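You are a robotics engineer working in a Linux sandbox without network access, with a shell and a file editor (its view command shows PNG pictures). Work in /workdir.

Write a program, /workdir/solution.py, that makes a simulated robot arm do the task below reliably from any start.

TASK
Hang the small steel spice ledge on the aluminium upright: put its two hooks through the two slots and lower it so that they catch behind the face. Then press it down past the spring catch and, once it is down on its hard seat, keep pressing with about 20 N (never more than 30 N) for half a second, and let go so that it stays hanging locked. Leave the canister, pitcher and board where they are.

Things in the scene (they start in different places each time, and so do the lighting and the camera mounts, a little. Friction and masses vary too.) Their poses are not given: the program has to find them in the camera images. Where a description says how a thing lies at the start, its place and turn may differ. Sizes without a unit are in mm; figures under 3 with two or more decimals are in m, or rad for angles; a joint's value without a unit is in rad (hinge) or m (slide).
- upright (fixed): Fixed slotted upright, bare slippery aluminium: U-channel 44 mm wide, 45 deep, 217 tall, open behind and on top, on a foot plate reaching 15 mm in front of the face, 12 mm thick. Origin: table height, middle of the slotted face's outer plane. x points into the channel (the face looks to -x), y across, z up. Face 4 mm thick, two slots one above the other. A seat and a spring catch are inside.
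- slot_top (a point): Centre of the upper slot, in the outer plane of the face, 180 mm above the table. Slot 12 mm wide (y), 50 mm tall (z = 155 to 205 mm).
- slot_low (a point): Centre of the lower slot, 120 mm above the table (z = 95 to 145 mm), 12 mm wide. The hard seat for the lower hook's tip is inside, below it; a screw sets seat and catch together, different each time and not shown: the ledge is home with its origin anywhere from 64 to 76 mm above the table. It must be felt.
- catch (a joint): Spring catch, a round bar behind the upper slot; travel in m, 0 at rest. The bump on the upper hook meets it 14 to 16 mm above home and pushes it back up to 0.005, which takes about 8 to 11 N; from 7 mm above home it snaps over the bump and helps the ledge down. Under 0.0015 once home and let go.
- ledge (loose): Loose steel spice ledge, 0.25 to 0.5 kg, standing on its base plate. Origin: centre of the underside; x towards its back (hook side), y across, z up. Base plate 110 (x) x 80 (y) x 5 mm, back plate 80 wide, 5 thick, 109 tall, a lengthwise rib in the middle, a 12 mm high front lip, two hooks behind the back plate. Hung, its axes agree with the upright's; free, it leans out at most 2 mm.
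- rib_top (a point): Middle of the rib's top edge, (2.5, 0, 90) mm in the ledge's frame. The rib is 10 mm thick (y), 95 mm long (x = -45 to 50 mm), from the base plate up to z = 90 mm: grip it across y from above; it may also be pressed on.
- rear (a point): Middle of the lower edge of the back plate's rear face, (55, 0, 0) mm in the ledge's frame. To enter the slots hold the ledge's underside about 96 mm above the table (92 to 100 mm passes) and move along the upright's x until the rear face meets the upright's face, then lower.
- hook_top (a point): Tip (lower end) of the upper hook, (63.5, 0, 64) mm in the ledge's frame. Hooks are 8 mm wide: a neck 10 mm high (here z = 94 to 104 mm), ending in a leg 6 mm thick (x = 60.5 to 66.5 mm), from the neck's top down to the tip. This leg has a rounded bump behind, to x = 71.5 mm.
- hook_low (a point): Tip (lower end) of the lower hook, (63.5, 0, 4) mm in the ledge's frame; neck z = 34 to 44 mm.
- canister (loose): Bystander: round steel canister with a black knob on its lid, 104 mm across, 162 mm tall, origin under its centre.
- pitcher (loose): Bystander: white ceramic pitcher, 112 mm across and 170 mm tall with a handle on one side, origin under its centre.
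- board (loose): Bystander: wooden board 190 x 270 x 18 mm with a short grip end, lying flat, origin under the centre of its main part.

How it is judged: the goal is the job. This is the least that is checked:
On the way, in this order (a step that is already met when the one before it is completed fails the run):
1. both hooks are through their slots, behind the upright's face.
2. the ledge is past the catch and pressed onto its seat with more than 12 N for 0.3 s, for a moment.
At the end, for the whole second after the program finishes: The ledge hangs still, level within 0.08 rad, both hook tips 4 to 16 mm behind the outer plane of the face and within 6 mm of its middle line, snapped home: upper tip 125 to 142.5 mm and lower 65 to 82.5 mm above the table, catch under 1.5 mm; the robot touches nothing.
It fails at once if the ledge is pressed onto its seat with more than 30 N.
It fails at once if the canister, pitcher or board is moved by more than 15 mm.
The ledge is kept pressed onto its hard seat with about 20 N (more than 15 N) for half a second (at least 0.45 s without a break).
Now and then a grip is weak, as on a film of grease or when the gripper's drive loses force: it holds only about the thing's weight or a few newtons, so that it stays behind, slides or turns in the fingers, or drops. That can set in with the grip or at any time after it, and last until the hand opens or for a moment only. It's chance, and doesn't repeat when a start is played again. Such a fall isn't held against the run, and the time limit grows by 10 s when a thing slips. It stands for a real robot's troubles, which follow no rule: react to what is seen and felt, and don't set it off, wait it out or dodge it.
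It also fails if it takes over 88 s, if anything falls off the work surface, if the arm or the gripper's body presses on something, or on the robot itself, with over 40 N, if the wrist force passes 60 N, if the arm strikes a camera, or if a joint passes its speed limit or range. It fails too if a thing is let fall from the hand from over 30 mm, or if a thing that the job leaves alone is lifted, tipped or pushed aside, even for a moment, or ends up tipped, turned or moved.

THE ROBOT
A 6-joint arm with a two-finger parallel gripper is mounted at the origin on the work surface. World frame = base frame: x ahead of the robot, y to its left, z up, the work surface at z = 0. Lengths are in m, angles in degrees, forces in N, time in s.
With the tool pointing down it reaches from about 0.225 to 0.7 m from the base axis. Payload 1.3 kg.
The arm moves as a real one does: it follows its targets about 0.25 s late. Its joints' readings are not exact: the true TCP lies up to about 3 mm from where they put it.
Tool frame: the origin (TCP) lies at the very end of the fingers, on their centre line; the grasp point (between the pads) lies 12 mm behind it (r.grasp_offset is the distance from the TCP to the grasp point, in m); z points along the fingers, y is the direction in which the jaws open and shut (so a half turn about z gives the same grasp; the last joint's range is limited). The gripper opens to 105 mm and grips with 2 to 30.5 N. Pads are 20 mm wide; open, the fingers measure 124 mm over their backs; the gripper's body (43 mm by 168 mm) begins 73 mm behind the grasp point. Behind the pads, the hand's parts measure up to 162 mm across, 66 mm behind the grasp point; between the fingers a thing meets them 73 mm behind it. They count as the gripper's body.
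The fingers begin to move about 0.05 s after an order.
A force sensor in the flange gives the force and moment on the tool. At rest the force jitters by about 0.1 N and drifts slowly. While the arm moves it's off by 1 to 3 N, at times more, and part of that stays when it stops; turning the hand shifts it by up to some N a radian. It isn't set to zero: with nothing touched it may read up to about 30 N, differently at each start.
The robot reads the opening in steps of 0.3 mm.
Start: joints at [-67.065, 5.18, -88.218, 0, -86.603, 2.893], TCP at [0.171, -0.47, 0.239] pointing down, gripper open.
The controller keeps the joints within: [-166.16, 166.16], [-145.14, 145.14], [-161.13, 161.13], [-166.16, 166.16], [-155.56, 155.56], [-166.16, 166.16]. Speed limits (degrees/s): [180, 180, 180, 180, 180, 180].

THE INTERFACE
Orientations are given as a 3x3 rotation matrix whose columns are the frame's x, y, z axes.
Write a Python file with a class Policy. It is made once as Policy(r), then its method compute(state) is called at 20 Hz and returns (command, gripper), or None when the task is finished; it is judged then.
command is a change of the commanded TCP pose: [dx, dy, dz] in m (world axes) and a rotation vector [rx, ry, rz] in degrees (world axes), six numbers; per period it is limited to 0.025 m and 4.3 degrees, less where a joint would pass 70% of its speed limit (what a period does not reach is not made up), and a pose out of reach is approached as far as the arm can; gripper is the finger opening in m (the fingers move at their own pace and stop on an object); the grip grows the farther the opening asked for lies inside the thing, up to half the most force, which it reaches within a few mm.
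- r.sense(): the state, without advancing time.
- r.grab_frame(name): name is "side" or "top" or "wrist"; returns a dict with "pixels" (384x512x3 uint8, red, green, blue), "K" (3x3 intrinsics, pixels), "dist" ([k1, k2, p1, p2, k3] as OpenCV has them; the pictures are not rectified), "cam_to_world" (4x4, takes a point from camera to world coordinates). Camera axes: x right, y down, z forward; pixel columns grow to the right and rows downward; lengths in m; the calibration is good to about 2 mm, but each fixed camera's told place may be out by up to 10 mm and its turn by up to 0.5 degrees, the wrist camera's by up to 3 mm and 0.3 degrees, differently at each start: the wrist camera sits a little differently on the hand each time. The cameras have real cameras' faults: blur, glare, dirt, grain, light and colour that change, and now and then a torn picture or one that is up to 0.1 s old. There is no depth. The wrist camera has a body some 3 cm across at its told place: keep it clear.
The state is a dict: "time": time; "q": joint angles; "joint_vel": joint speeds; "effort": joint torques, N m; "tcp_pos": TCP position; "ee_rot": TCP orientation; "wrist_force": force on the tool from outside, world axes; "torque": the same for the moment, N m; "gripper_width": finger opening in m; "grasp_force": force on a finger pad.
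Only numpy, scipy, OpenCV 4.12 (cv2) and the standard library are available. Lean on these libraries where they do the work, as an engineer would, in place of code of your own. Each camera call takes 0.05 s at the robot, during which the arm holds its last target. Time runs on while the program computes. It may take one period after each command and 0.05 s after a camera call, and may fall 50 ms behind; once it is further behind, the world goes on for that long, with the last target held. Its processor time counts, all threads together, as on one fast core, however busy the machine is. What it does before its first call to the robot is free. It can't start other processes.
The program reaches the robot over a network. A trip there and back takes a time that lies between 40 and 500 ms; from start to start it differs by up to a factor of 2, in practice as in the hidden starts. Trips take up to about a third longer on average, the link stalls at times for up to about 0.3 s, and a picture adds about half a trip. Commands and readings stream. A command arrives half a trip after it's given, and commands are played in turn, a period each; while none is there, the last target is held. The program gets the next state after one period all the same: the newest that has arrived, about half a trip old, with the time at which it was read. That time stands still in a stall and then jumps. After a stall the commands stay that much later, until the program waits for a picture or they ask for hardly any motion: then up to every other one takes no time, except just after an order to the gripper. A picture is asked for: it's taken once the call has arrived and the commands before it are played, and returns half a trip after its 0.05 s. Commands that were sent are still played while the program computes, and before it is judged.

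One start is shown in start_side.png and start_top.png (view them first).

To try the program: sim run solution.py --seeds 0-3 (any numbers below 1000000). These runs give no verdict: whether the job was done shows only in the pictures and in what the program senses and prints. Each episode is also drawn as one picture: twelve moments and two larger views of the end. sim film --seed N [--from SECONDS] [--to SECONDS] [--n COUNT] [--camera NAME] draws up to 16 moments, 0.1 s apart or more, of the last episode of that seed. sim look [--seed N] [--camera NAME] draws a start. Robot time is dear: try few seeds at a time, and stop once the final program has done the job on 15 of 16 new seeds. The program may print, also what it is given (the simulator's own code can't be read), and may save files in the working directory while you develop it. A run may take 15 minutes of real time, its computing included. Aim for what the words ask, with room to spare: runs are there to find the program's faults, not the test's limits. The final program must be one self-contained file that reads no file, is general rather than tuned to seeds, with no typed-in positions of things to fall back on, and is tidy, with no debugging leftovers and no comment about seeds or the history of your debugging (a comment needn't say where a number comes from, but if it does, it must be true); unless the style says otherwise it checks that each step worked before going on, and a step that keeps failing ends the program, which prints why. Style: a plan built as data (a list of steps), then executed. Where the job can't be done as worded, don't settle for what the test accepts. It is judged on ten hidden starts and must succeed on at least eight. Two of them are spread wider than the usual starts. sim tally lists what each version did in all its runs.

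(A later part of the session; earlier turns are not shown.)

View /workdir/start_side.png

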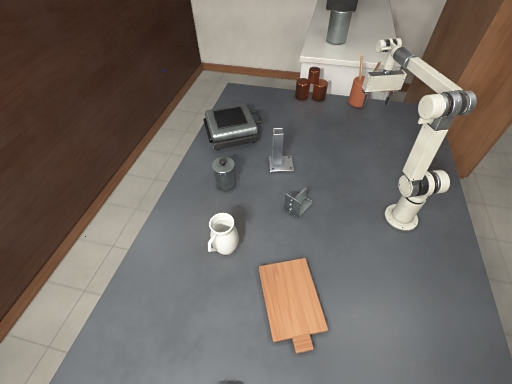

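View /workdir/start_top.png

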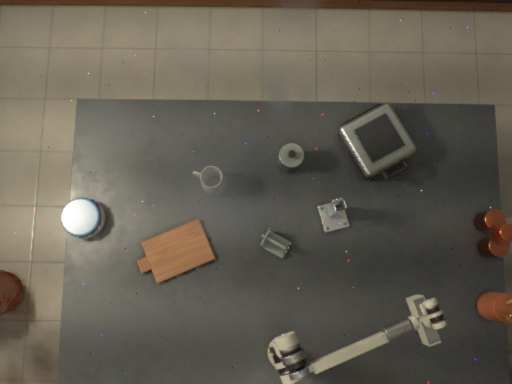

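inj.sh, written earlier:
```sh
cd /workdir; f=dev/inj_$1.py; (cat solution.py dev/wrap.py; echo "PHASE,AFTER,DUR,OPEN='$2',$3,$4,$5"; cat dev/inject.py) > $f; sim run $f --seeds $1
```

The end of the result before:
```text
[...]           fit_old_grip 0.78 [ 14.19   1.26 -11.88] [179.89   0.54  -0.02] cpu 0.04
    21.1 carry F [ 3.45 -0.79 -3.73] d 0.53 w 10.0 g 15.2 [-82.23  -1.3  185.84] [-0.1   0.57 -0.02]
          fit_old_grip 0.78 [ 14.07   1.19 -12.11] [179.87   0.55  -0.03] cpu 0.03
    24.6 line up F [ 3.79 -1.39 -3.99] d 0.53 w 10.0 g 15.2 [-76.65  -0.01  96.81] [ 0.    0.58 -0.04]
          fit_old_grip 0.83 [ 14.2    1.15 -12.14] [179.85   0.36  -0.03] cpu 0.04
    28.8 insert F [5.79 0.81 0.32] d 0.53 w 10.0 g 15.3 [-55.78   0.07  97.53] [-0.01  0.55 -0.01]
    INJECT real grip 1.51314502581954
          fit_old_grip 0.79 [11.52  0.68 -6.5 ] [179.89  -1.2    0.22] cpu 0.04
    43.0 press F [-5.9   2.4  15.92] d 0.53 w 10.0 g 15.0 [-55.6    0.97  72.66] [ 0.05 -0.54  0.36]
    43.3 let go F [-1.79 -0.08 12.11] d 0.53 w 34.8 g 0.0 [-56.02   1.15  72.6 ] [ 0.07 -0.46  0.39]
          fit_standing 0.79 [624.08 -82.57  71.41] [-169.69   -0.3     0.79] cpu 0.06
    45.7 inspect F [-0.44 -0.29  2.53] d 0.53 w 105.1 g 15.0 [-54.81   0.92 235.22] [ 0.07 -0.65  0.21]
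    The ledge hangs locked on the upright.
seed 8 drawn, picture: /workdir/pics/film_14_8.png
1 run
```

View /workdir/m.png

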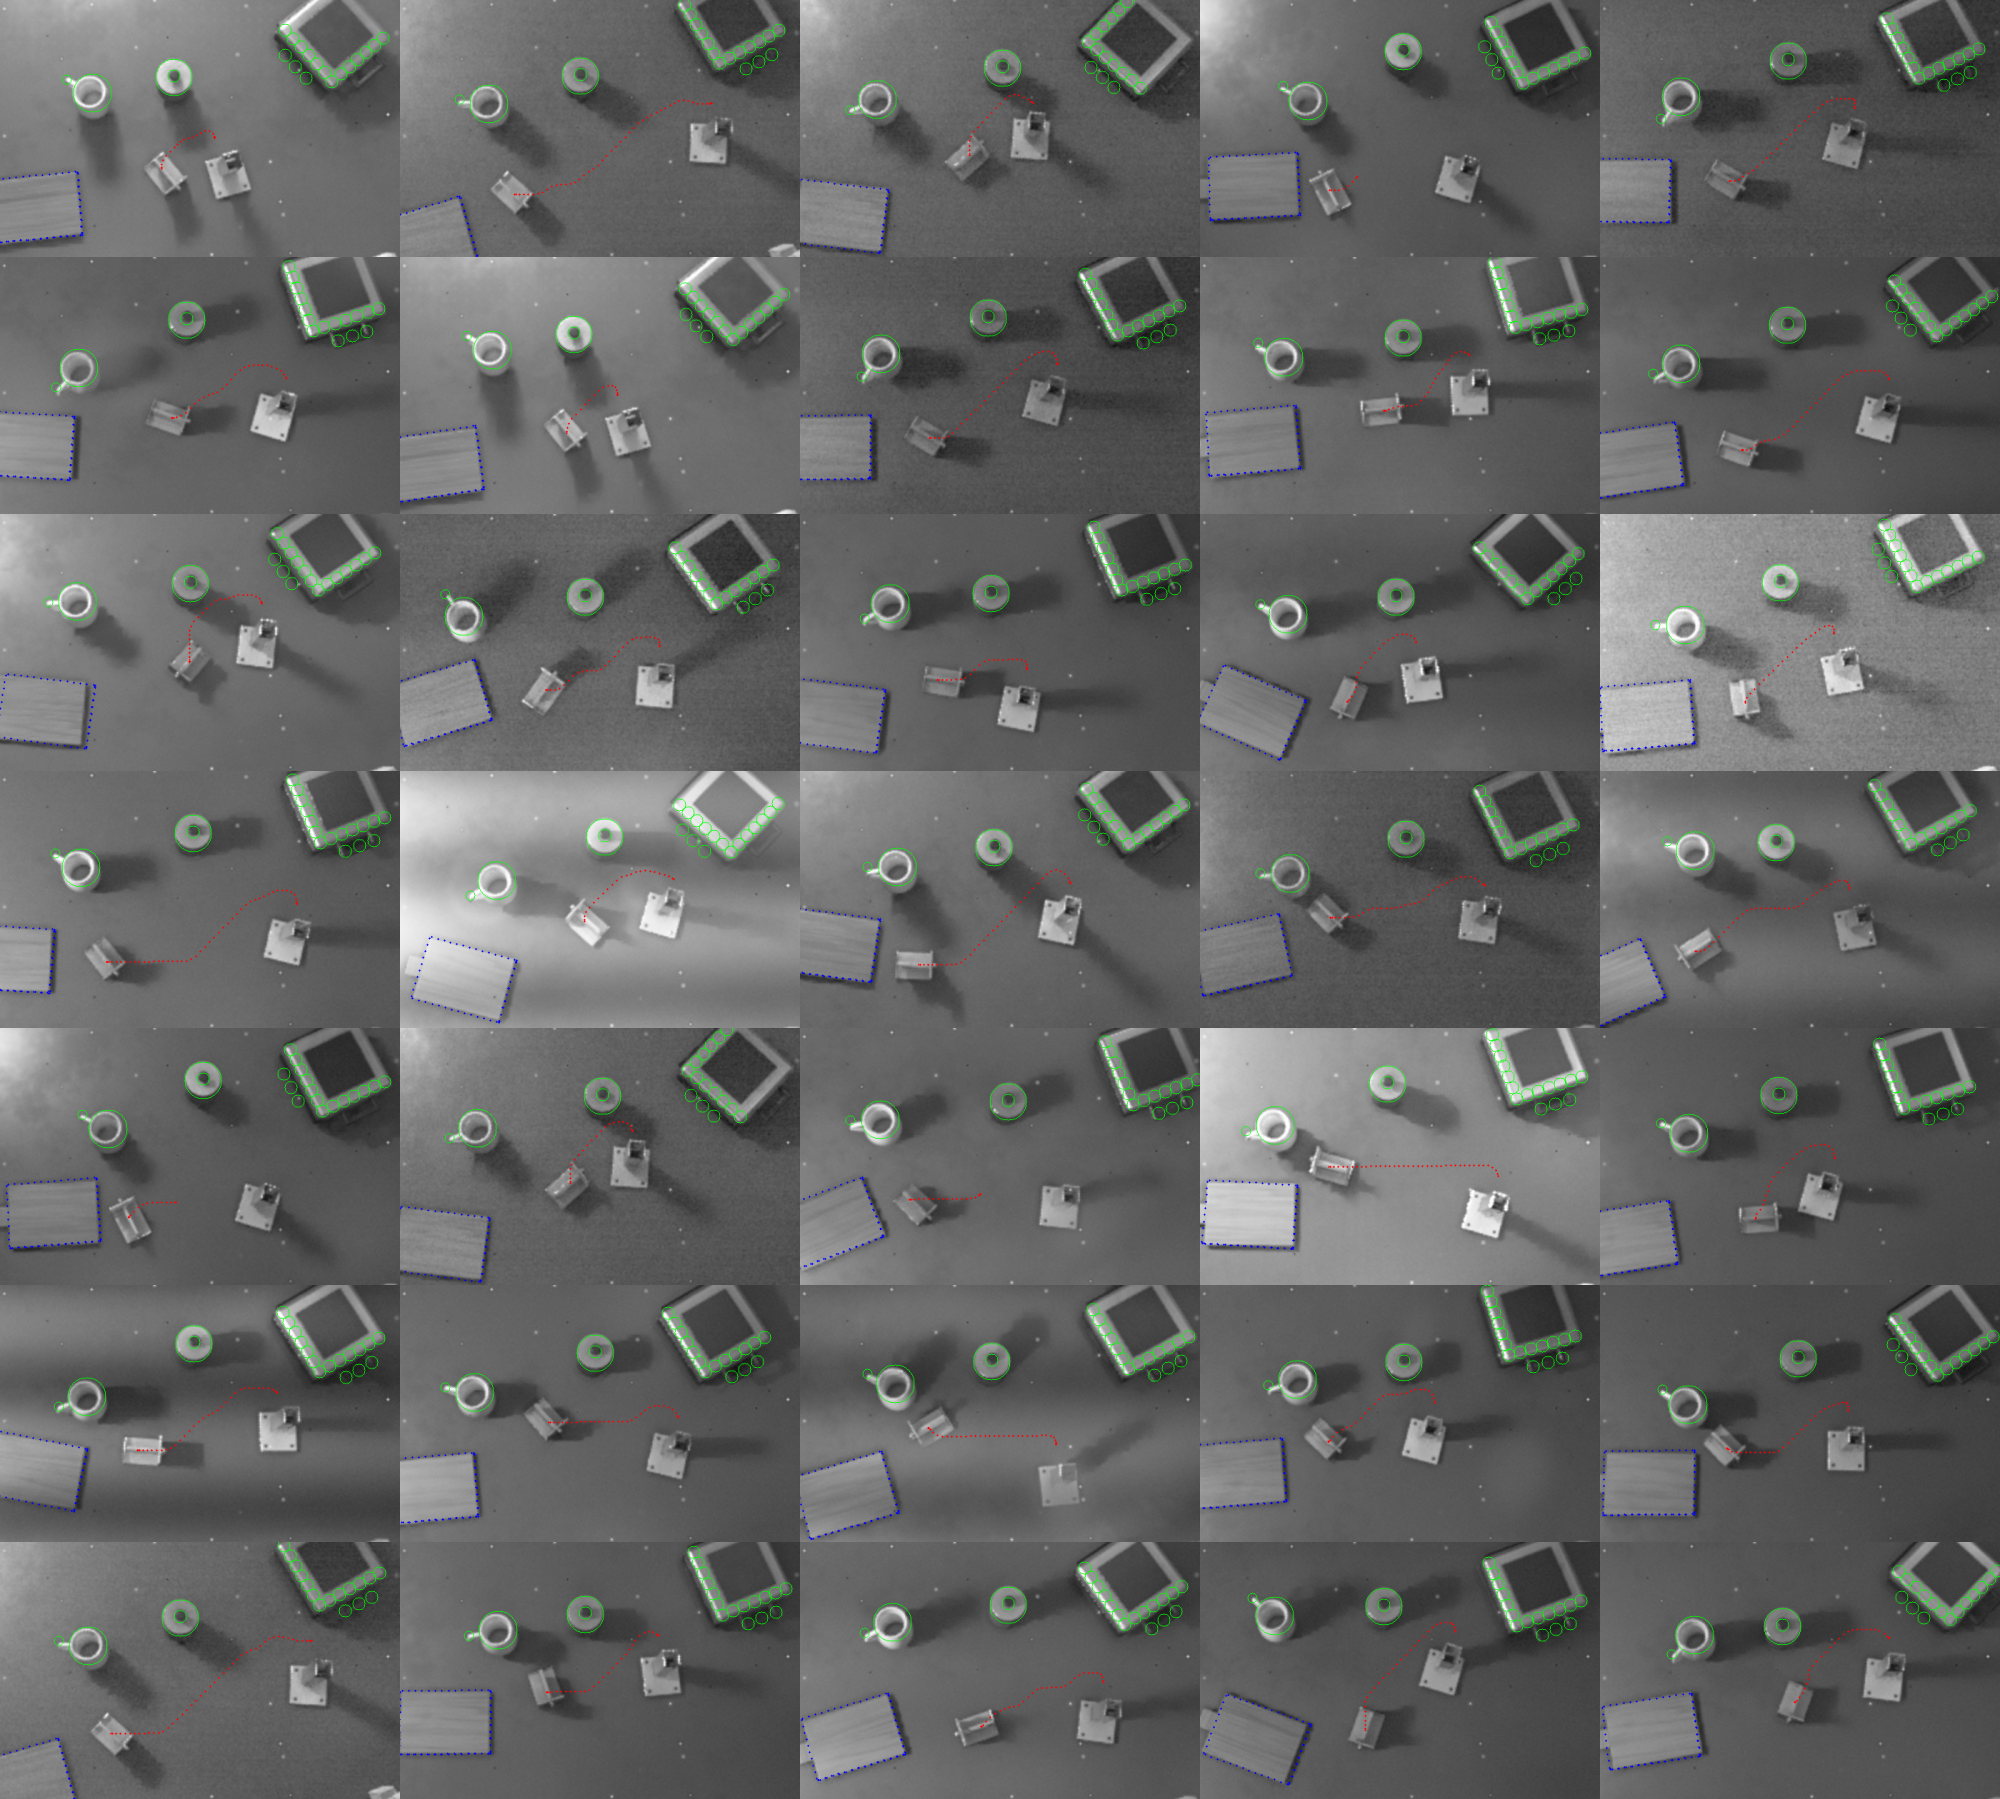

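```bash
cd /workdir; PYTHONPATH=dev python3 - <<'E'
from ed import *
rep("FINGER = Shape(","GRILL_HANDLE = Shape([(132, 166, -55, -43, 89, 90), (132, 166, 43, 55, 89, 90)], 3)  # its struts\nFINGER = Shape(")
between("def edge_strength","def find_handle","")
rep("    return ring[edge_strength(top, ring).argmax(), :2]\n","""    energy = cv2.GaussianBlur(np.abs(top.field(1.5)[0]), None, 3)
    return ring[ndimage.map_coordinates(energy, top.project(ring).T[::-1], order=1).argmax(), :2]
""")
rep("@ (T[:2, 3] - near))[:2]","@ (T[:2, 3] - near))")
rep("front = max(sides, key=lambda side: edge_strength(top, apply(side, handle)).sum())","front = top.search(GRILL_HANDLE, sides, 1.5, 3, 1)[0][1]")
rep("for side in sides] +","for side in sides[:2]] +")
rep("(0.155, y, 0.09)","(0.155, y, 0)")
save()
E
python3 dev/plan_test.py | grep -v "low 14"; bash dev/inj.sh 13 insert 1.2 99 0.00998;  bash dev/inj.sh 29 "line up" 0.5 99 0.00998
```

View /workdir/m.png

```text
data/r286687.pkl posts 21 stage -88 room 14 0 False 0.016 low 1 cpu 0.7 0.1
data/r291237.pkl posts 21 stage -88 room 14 0 False 0.0 low 13 cpu 0.7 0.1
  room at recorded knock [8, 0, 14]
data/r291424.pkl posts 21 stage -78 room 4 0 False 0.0 HIGH 4 cpu 0.7 0.0
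data/r294477.pkl posts 21 stage -88 room 14 0 True 0.0 low 119 cpu 0.7 0.1
17 posts 21 stage -82 room 7 0 False 0.0 HIGH 8 cpu 0.7 0.0
22 posts 21 stage -78 room 4 0 False 0.0 HIGH 4 cpu 0.8 0.0
24 posts 21 stage -88 room 14 0 True 0.0 low 103 cpu 0.7 0.1
25 posts 21 stage -78 room 4 0 False 0.0 HIGH 4 cpu 0.8 0.0
26 posts 21 stage -88 room 14 0 True 0.0 low 101 cpu 0.7 0.1
31 posts 21 stage -88 room 14 0 False 0.016 low -1 cpu 0.7 0.1
32 posts 21 stage -86 room 12 0 False 0.0 HIGH 12 cpu 0.7 0.1
33 posts 21 stage -88 room 14 0 False 0.0 low 13 cpu 0.7 0.1
34 posts 21 stage -88 room 14 15 False 0.0 low 13 cpu 0.7 0.1
37 posts 21 stage -88 room 14 8 False 0.0 low 12 cpu 0.6 0.1
seed 13: ran (82.55 s, 6.94 s of it while the program computed)
  peaks (forces smoothed over 0.04 s; joint_speed as a share of its limit): {'wrist_N': 19.07, 'joint_speed': 0.33}
  printed:
    0.0 survey F [-1.8  12.04  3.32] d 0.00 w 105.1 g 0.0 
          fit_standing 0.81 [ 603.84 -264.05   -1.6 ] [171.94   0.29   0.15] cpu 0.18
          fit_standing 0.83 [ 603.84 -264.04   -1.4 ] [172.06   0.26   0.16] cpu 0.17
    5.0 measure upright F [0.06 8.71 3.9 ] d 0.55 w 105.1 g 0.0 
          fit_standing 0.84 [589.89 207.93  -1.08] [-136.1     0.04    0.12] cpu 0.23
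    8.5 measure ledge F [3.65 7.78 3.66] d 0.55 w 105.1 g 0.0 
    data/r319861.pkl
    13.9 reach down F [ 0.2  -0.28  0.21] d 0.55 w 40.1 g 0.0 [  78.76 -465.04    1.95] [51.9   0.05  0.  ]
          fit_new_grip 0.83 [ 13.22  -2.15 -12.85] [179.99   0.44   0.05] cpu 0.31
    14.7 close F [-0.09 -0.26  0.12] d 0.55 w 10.0 g 15.2 [  77.27 -462.77   -0.04] [51.87  0.5   0.08]
          fit_old_grip 0.88 [ 13.37  -2.14 -12.73] [179.96   0.75   0.01] cpu 0.03
    16.8 lift F [ 0.39 -0.4  -5.41] d 0.56 w 10.0 g 15.2 [  77.43 -462.86   27.99] [51.84  0.78  0.01]
          fit_old_grip 0.83 [ 13.64  -1.81 -12.64] [-179.93    0.75    0.  ] cpu 0.03
    24.4 carry F [-8.83  6.19 -5.67] d 0.56 w 10.0 g 15.2 [-81.67   1.78 185.16] [0.07 0.78 0.  ]
          fit_old_grip 0.82 [ 13.34  -1.94 -12.39] [-179.97    0.74    0.03] cpu 0.03
    28.0 line up F [-8.4  6.3 -4.9] d 0.56 w 10.0 g 15.2 [-77.14  -0.97  96.95] [0.07 0.76 0.03]
    INJECT real grip 0.0
          fit_old_grip 0.31 [ 26.38  -2.12 -42.3 ] [180.     0.42  -0.01] cpu 0.49
          fit_old_grip 0.34 [ 25.34  -2.1  -41.34] [-180.     -1.88   -0.01] cpu 0.50
    35.4 insert F [0.41 0.29 4.16] d 0.56 w 10.0 g 15.0 [-50.78   0.08  97.15] [0.   0.78 0.04]
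    'insert' failed: the hooks did not go through the slots; going on with 'back out'.
          fit_old_grip 0.30 [ 27.78  -2.06 -41.96] [179.98   1.46   0.01] cpu 0.50
          fit_old_grip 0.34 [ 25.22  -2.06 -41.49] [180.    -1.93  -0.01] cpu 0.50
          fit_old_grip 0.48 [  7.35  -3.33 -45.31] [179.89  -6.19   0.12] cpu 0.49
          fit_old_grip 0.48 [  7.34  -3.37 -45.47] [179.89  -6.22   0.12] cpu 0.47
    40.6 back out F [-0.86 -0.19  4.33] d 0.55 w 10.0 g 15.0 [-75.35   1.51  64.32] [-0.14 -6.16  0.11]
    'back out' failed: the ledge has slipped in the fingers; going on with 'set down'.
          fit_old_grip 0.48 [  7.33  -3.32 -45.28] [179.89  -6.22   0.11] cpu 0.48
          fit_new_grip 0.82 [  4.15  -2.35 -45.42] [179.82  -4.65   0.24] cpu 0.35
    46.8 set down F [ 0.33 -0.03  0.93] d 0.55 w 40.1 g 0.0 [-70.46   0.09   4.71] [-0.21 -4.84  0.17]
          fit_new_grip 0.83 [ 12.78  -1.85 -12.29] [-179.9    -5.3    -0.01] cpu 0.31
    47.6 close F [-0.39  0.3   0.45] d 0.55 w 10.0 g 15.0 [-70.19   2.17   4.4 ] [-0.11 -5.24 -0.01]
          fit_old_grip 0.84 [ 12.59  -1.76 -12.09] [-179.94   -5.54   -0.06] cpu 0.03
    49.6 lift F [-0.77  0.32 -4.93] d 0.55 w 10.0 g 15.0 [-69.79   2.18  28.66] [-0.16 -5.51 -0.06]
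    50.6 carry F [ 0.13  0.69 -4.91] d 0.55 w 10.0 g 15.2 [-92.35 -32.05  28.84] [-0.08 -5.48 -0.06]
          fit_old_grip 0.83 [ 12.72  -1.91 -11.98] [-179.94   -5.43   -0.04] cpu 0.03
          fit_new_grip 0.83 [ 12.9   -1.27 -18.86] [-179.84   -0.72   -0.06] cpu 0.33
    55.1 set down F [ 0.01  0.14 -0.09] d 0.55 w 40.1 g 0.0 [-96.   -44.5    1.89] [-0.04  0.04  0.01]
          fit_new_grip 0.85 [ 14.2   -2.05 -12.98] [-179.75    0.64    0.03] cpu 0.34
    55.9 close F [-0.38  0.37 -0.26] d 0.55 w 10.0 g 15.0 [-96.25 -42.47  -0.17] [ 0.19  0.7  -0.01]
          fit_old_grip 0.85 [ 14.13  -1.94 -12.7 ] [-179.76    0.94   -0.  ] cpu 0.03
    58.1 lift F [ 0.68  0.09 -5.67] d 0.55 w 10.0 g 15.0 [-96.   -42.3   28.05] [ 0.18  0.97 -0.  ]
          fit_old_grip 0.84 [ 14.32  -1.78 -12.76] [-179.76    0.98   -0.02] cpu 0.03
    61.2 carry F [ 0.32 -0.19 -5.14] d 0.55 w 10.0 g 15.0 [-82.35   1.75 185.09] [ 0.21  1.01 -0.01]
          fit_old_grip 0.84 [ 14.29  -1.93 -12.51] [-179.77    0.99   -0.  ] cpu 0.03
    64.8 line up F [ 0.12 -0.38 -5.5 ] d 0.55 w 10.0 g 15.2 [-77.4   -1.03  97.26] [ 0.07  1.01 -0.  ]
          fit_old_grip 0.82 [ 14.49  -2.   -12.85] [-179.71    0.92   -0.01] cpu 0.03
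    69.2 insert F [ 5.68 -0.46 -0.27] d 0.55 w 10.0 g 15.0 [-56.02   0.03  97.61] [0.07 1.08 0.01]
          fit_old_grip 0.86 [ 14.04  -1.96 -12.93] [-179.73   -0.27   -0.03] cpu 0.03
    78.5 press F [ 0.82  3.15 15.8 ] d 0.55 w 10.0 g 15.0 [-55.85   0.02  63.79] [ 0.01 -0.06 -0.07]
    78.8 let go F [0.21 0.53 5.41] d 0.55 w 35.6 g 0.0 [-53.08  -0.01  59.91] [-0.02 -0.49 -0.14]
          fit_standing 0.81 [ 659.36 -271.77   62.66] [172.05   0.18   0.17] cpu 0.06
    81.1 inspect F [-0.24 -0.02  5.05] d 0.55 w 105.1 g 15.0 [-55.53   0.05 228.81] [ 0.01 -0.08 -0.03]
    The ledge hangs locked on the upright.
seed 13 drawn, picture: /workdir/pics/film_15_13.png
1 run
seed 29: ran (66.5 s, 8.13 s of it while the program computed)
  peaks (forces smoothed over 0.04 s; joint_speed as a share of its limit): {'wrist_N': 17.64, 'joint_speed': 0.31}
  printed:
    0.0 survey F [-4.07  4.23 -1.35] d 0.00 w 105.1 g 0.0 
          fit_standing 0.72 [ 645.32 -255.93   -0.71] [171.9   -0.04  -0.02] cpu 0.18
          fit_standing 0.73 [ 645.27 -255.96   -0.69] [171.88  -0.04  -0.02] cpu 0.18
    5.1 measure upright F [-11.92   7.02  -0.9 ] d 0.54 w 105.1 g 0.0 
          fit_standing 0.72 [537.77  20.22  -0.25] [159.3   -0.15   0.02] cpu 0.22
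    7.9 measure ledge F [-9.65  6.4  -1.31] d 0.54 w 105.1 g 0.0 
    data/r322639.pkl
    13.0 reach down F [-0.18  0.06  0.08] d 0.54 w 40.1 g 0.0 [ 145.44 -258.39    1.31] [-12.58   0.05  -0.01]
          fit_new_grip 0.57 [ 13.63  -0.23 -11.36] [-179.91    0.11   -0.16] cpu 0.33
    13.8 close F [ 0.28 -0.07 -0.19] d 0.54 w 10.0 g 15.2 [ 145.92 -258.21    0.72] [-12.49   0.16  -0.15]
          fit_old_grip 0.56 [ 13.77  -0.16 -11.23] [-179.9     0.25   -0.19] cpu 0.45
    15.9 lift F [-0.6  -0.24 -5.8 ] d 0.54 w 10.0 g 15.2 [ 145.87 -258.29   28.73] [-12.49   0.28  -0.19]
          fit_old_grip 0.56 [ 13.97  -0.06 -11.51] [-179.89    0.58   -0.15] cpu 0.45
    21.0 carry F [-0.53  2.56 -5.83] d 0.54 w 10.0 g 15.2 [-88.01  -0.    28.49] [ 0.12  0.61 -0.15]
    INJECT real grip 0.6506072776392102
          fit_old_grip 0.38 [ 16.78  -0.87 -43.12] [-179.88   -2.86   -0.14] cpu 0.46
          fit_old_grip 0.38 [ 16.76  -0.82 -41.86] [-179.87   -2.87   -0.14] cpu 0.45
    24.4 line up F [-1.06  2.49 -1.17] d 0.54 w 10.0 g 15.0 [-91.38   0.89  66.64] [-0.01 -2.83 -0.14]
    'line up' failed: the ledge has slipped in the fingers; going on with 'set down'.
          fit_old_grip 0.36 [ 16.64  -0.93 -42.15] [-179.87   -2.94   -0.13] cpu 0.47
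          fit_old_grip 0.37 [ 16.69  -0.89 -41.92] [-179.88   -2.94   -0.14] cpu 0.46
    31.1 set down F [ 0.22 -0.36  0.97] d 0.54 w 34.6 g 0.0 [-91.42   0.65   0.7 ] [0.01 0.   0.  ]
          fit_standing 0.66 [ 734.19 -268.45   -0.98] [172.08   0.62   0.13] cpu 0.28
    34.4 measure ledge F [ 0.15 -0.2   0.23] d 0.54 w 105.1 g 15.0 [-61.96  -7.81 232.3 ] [0.1  0.24 0.11]
    39.3 reach down F [-0.32 -0.6  -0.22] d 0.54 w 40.1 g 0.0 [-89.71  -0.2    1.19] [ 0.2   0.05 -0.  ]
          fit_new_grip 0.61 [ 12.75  -0.24 -12.23] [-179.92    0.45   -0.04] cpu 0.32
    40.2 close F [-0.55 -0.54  0.02] d 0.54 w 10.0 g 15.0 [-88.43   0.03  -0.15] [ 0.28  0.5  -0.04]
          fit_old_grip 0.61 [ 12.86  -0.16 -12.  ] [-179.92    0.47   -0.06] cpu 0.46
    42.5 lift F [-0.56 -0.09 -5.97] d 0.54 w 10.0 g 15.0 [-88.49  -0.07  28.  ] [ 0.28  0.5  -0.07]
          fit_old_grip 0.61 [ 12.89  -0.16 -11.86] [-179.91    0.43   -0.06] cpu 0.46
    43.7 carry F [-0.78 -0.26 -5.7 ] d 0.54 w 10.0 g 15.0 [-88.55  -0.06  28.16] [ 0.27  0.47 -0.07]
          fit_old_grip 0.56 [ 13.05  -0.04 -11.45] [-179.93    0.52   -0.07] cpu 0.45
    48.1 line up F [-0.33 -0.18 -5.2 ] d 0.54 w 10.0 g 15.2 [-76.71  -0.04  96.92] [-0.    0.56 -0.07]
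          fit_old_grip 0.53 [ 12.9    0.07 -11.34] [-179.91    0.15   -0.07] cpu 0.46
    52.4 insert F [ 5.4  -0.95 -0.78] d 0.54 w 10.0 g 15.0 [-55.35  -0.28  97.64] [ 0.06  0.32 -0.04]
          fit_old_grip 0.56 [ 12.51  -0.08 -11.93] [-179.88   -0.82   -0.07] cpu 0.46
    61.8 press F [ 0.71  2.36 15.98] d 0.54 w 10.0 g 15.0 [-55.22  -0.27  64.62] [ 0.01 -0.65 -0.14]
    62.6 let go F [ 0.06 -0.62  4.34] d 0.54 w 34.6 g 0.0 [-52.67  -0.15  60.69] [-0.02 -1.08 -0.19]
          fit_standing 0.57 [ 700.74 -263.48   63.51] [172.38  -0.42  -0.07] cpu 0.05
    65.1 inspect F [ 0.13 -0.34  4.68] d 0.54 w 105.1 g 15.0 [-54.96  -0.17 229.19] [ 0.04 -0.65 -0.07]
    The ledge hangs locked on the upright.
seed 29 drawn, picture: /workdir/pics/film_16_29.png
1 run
```

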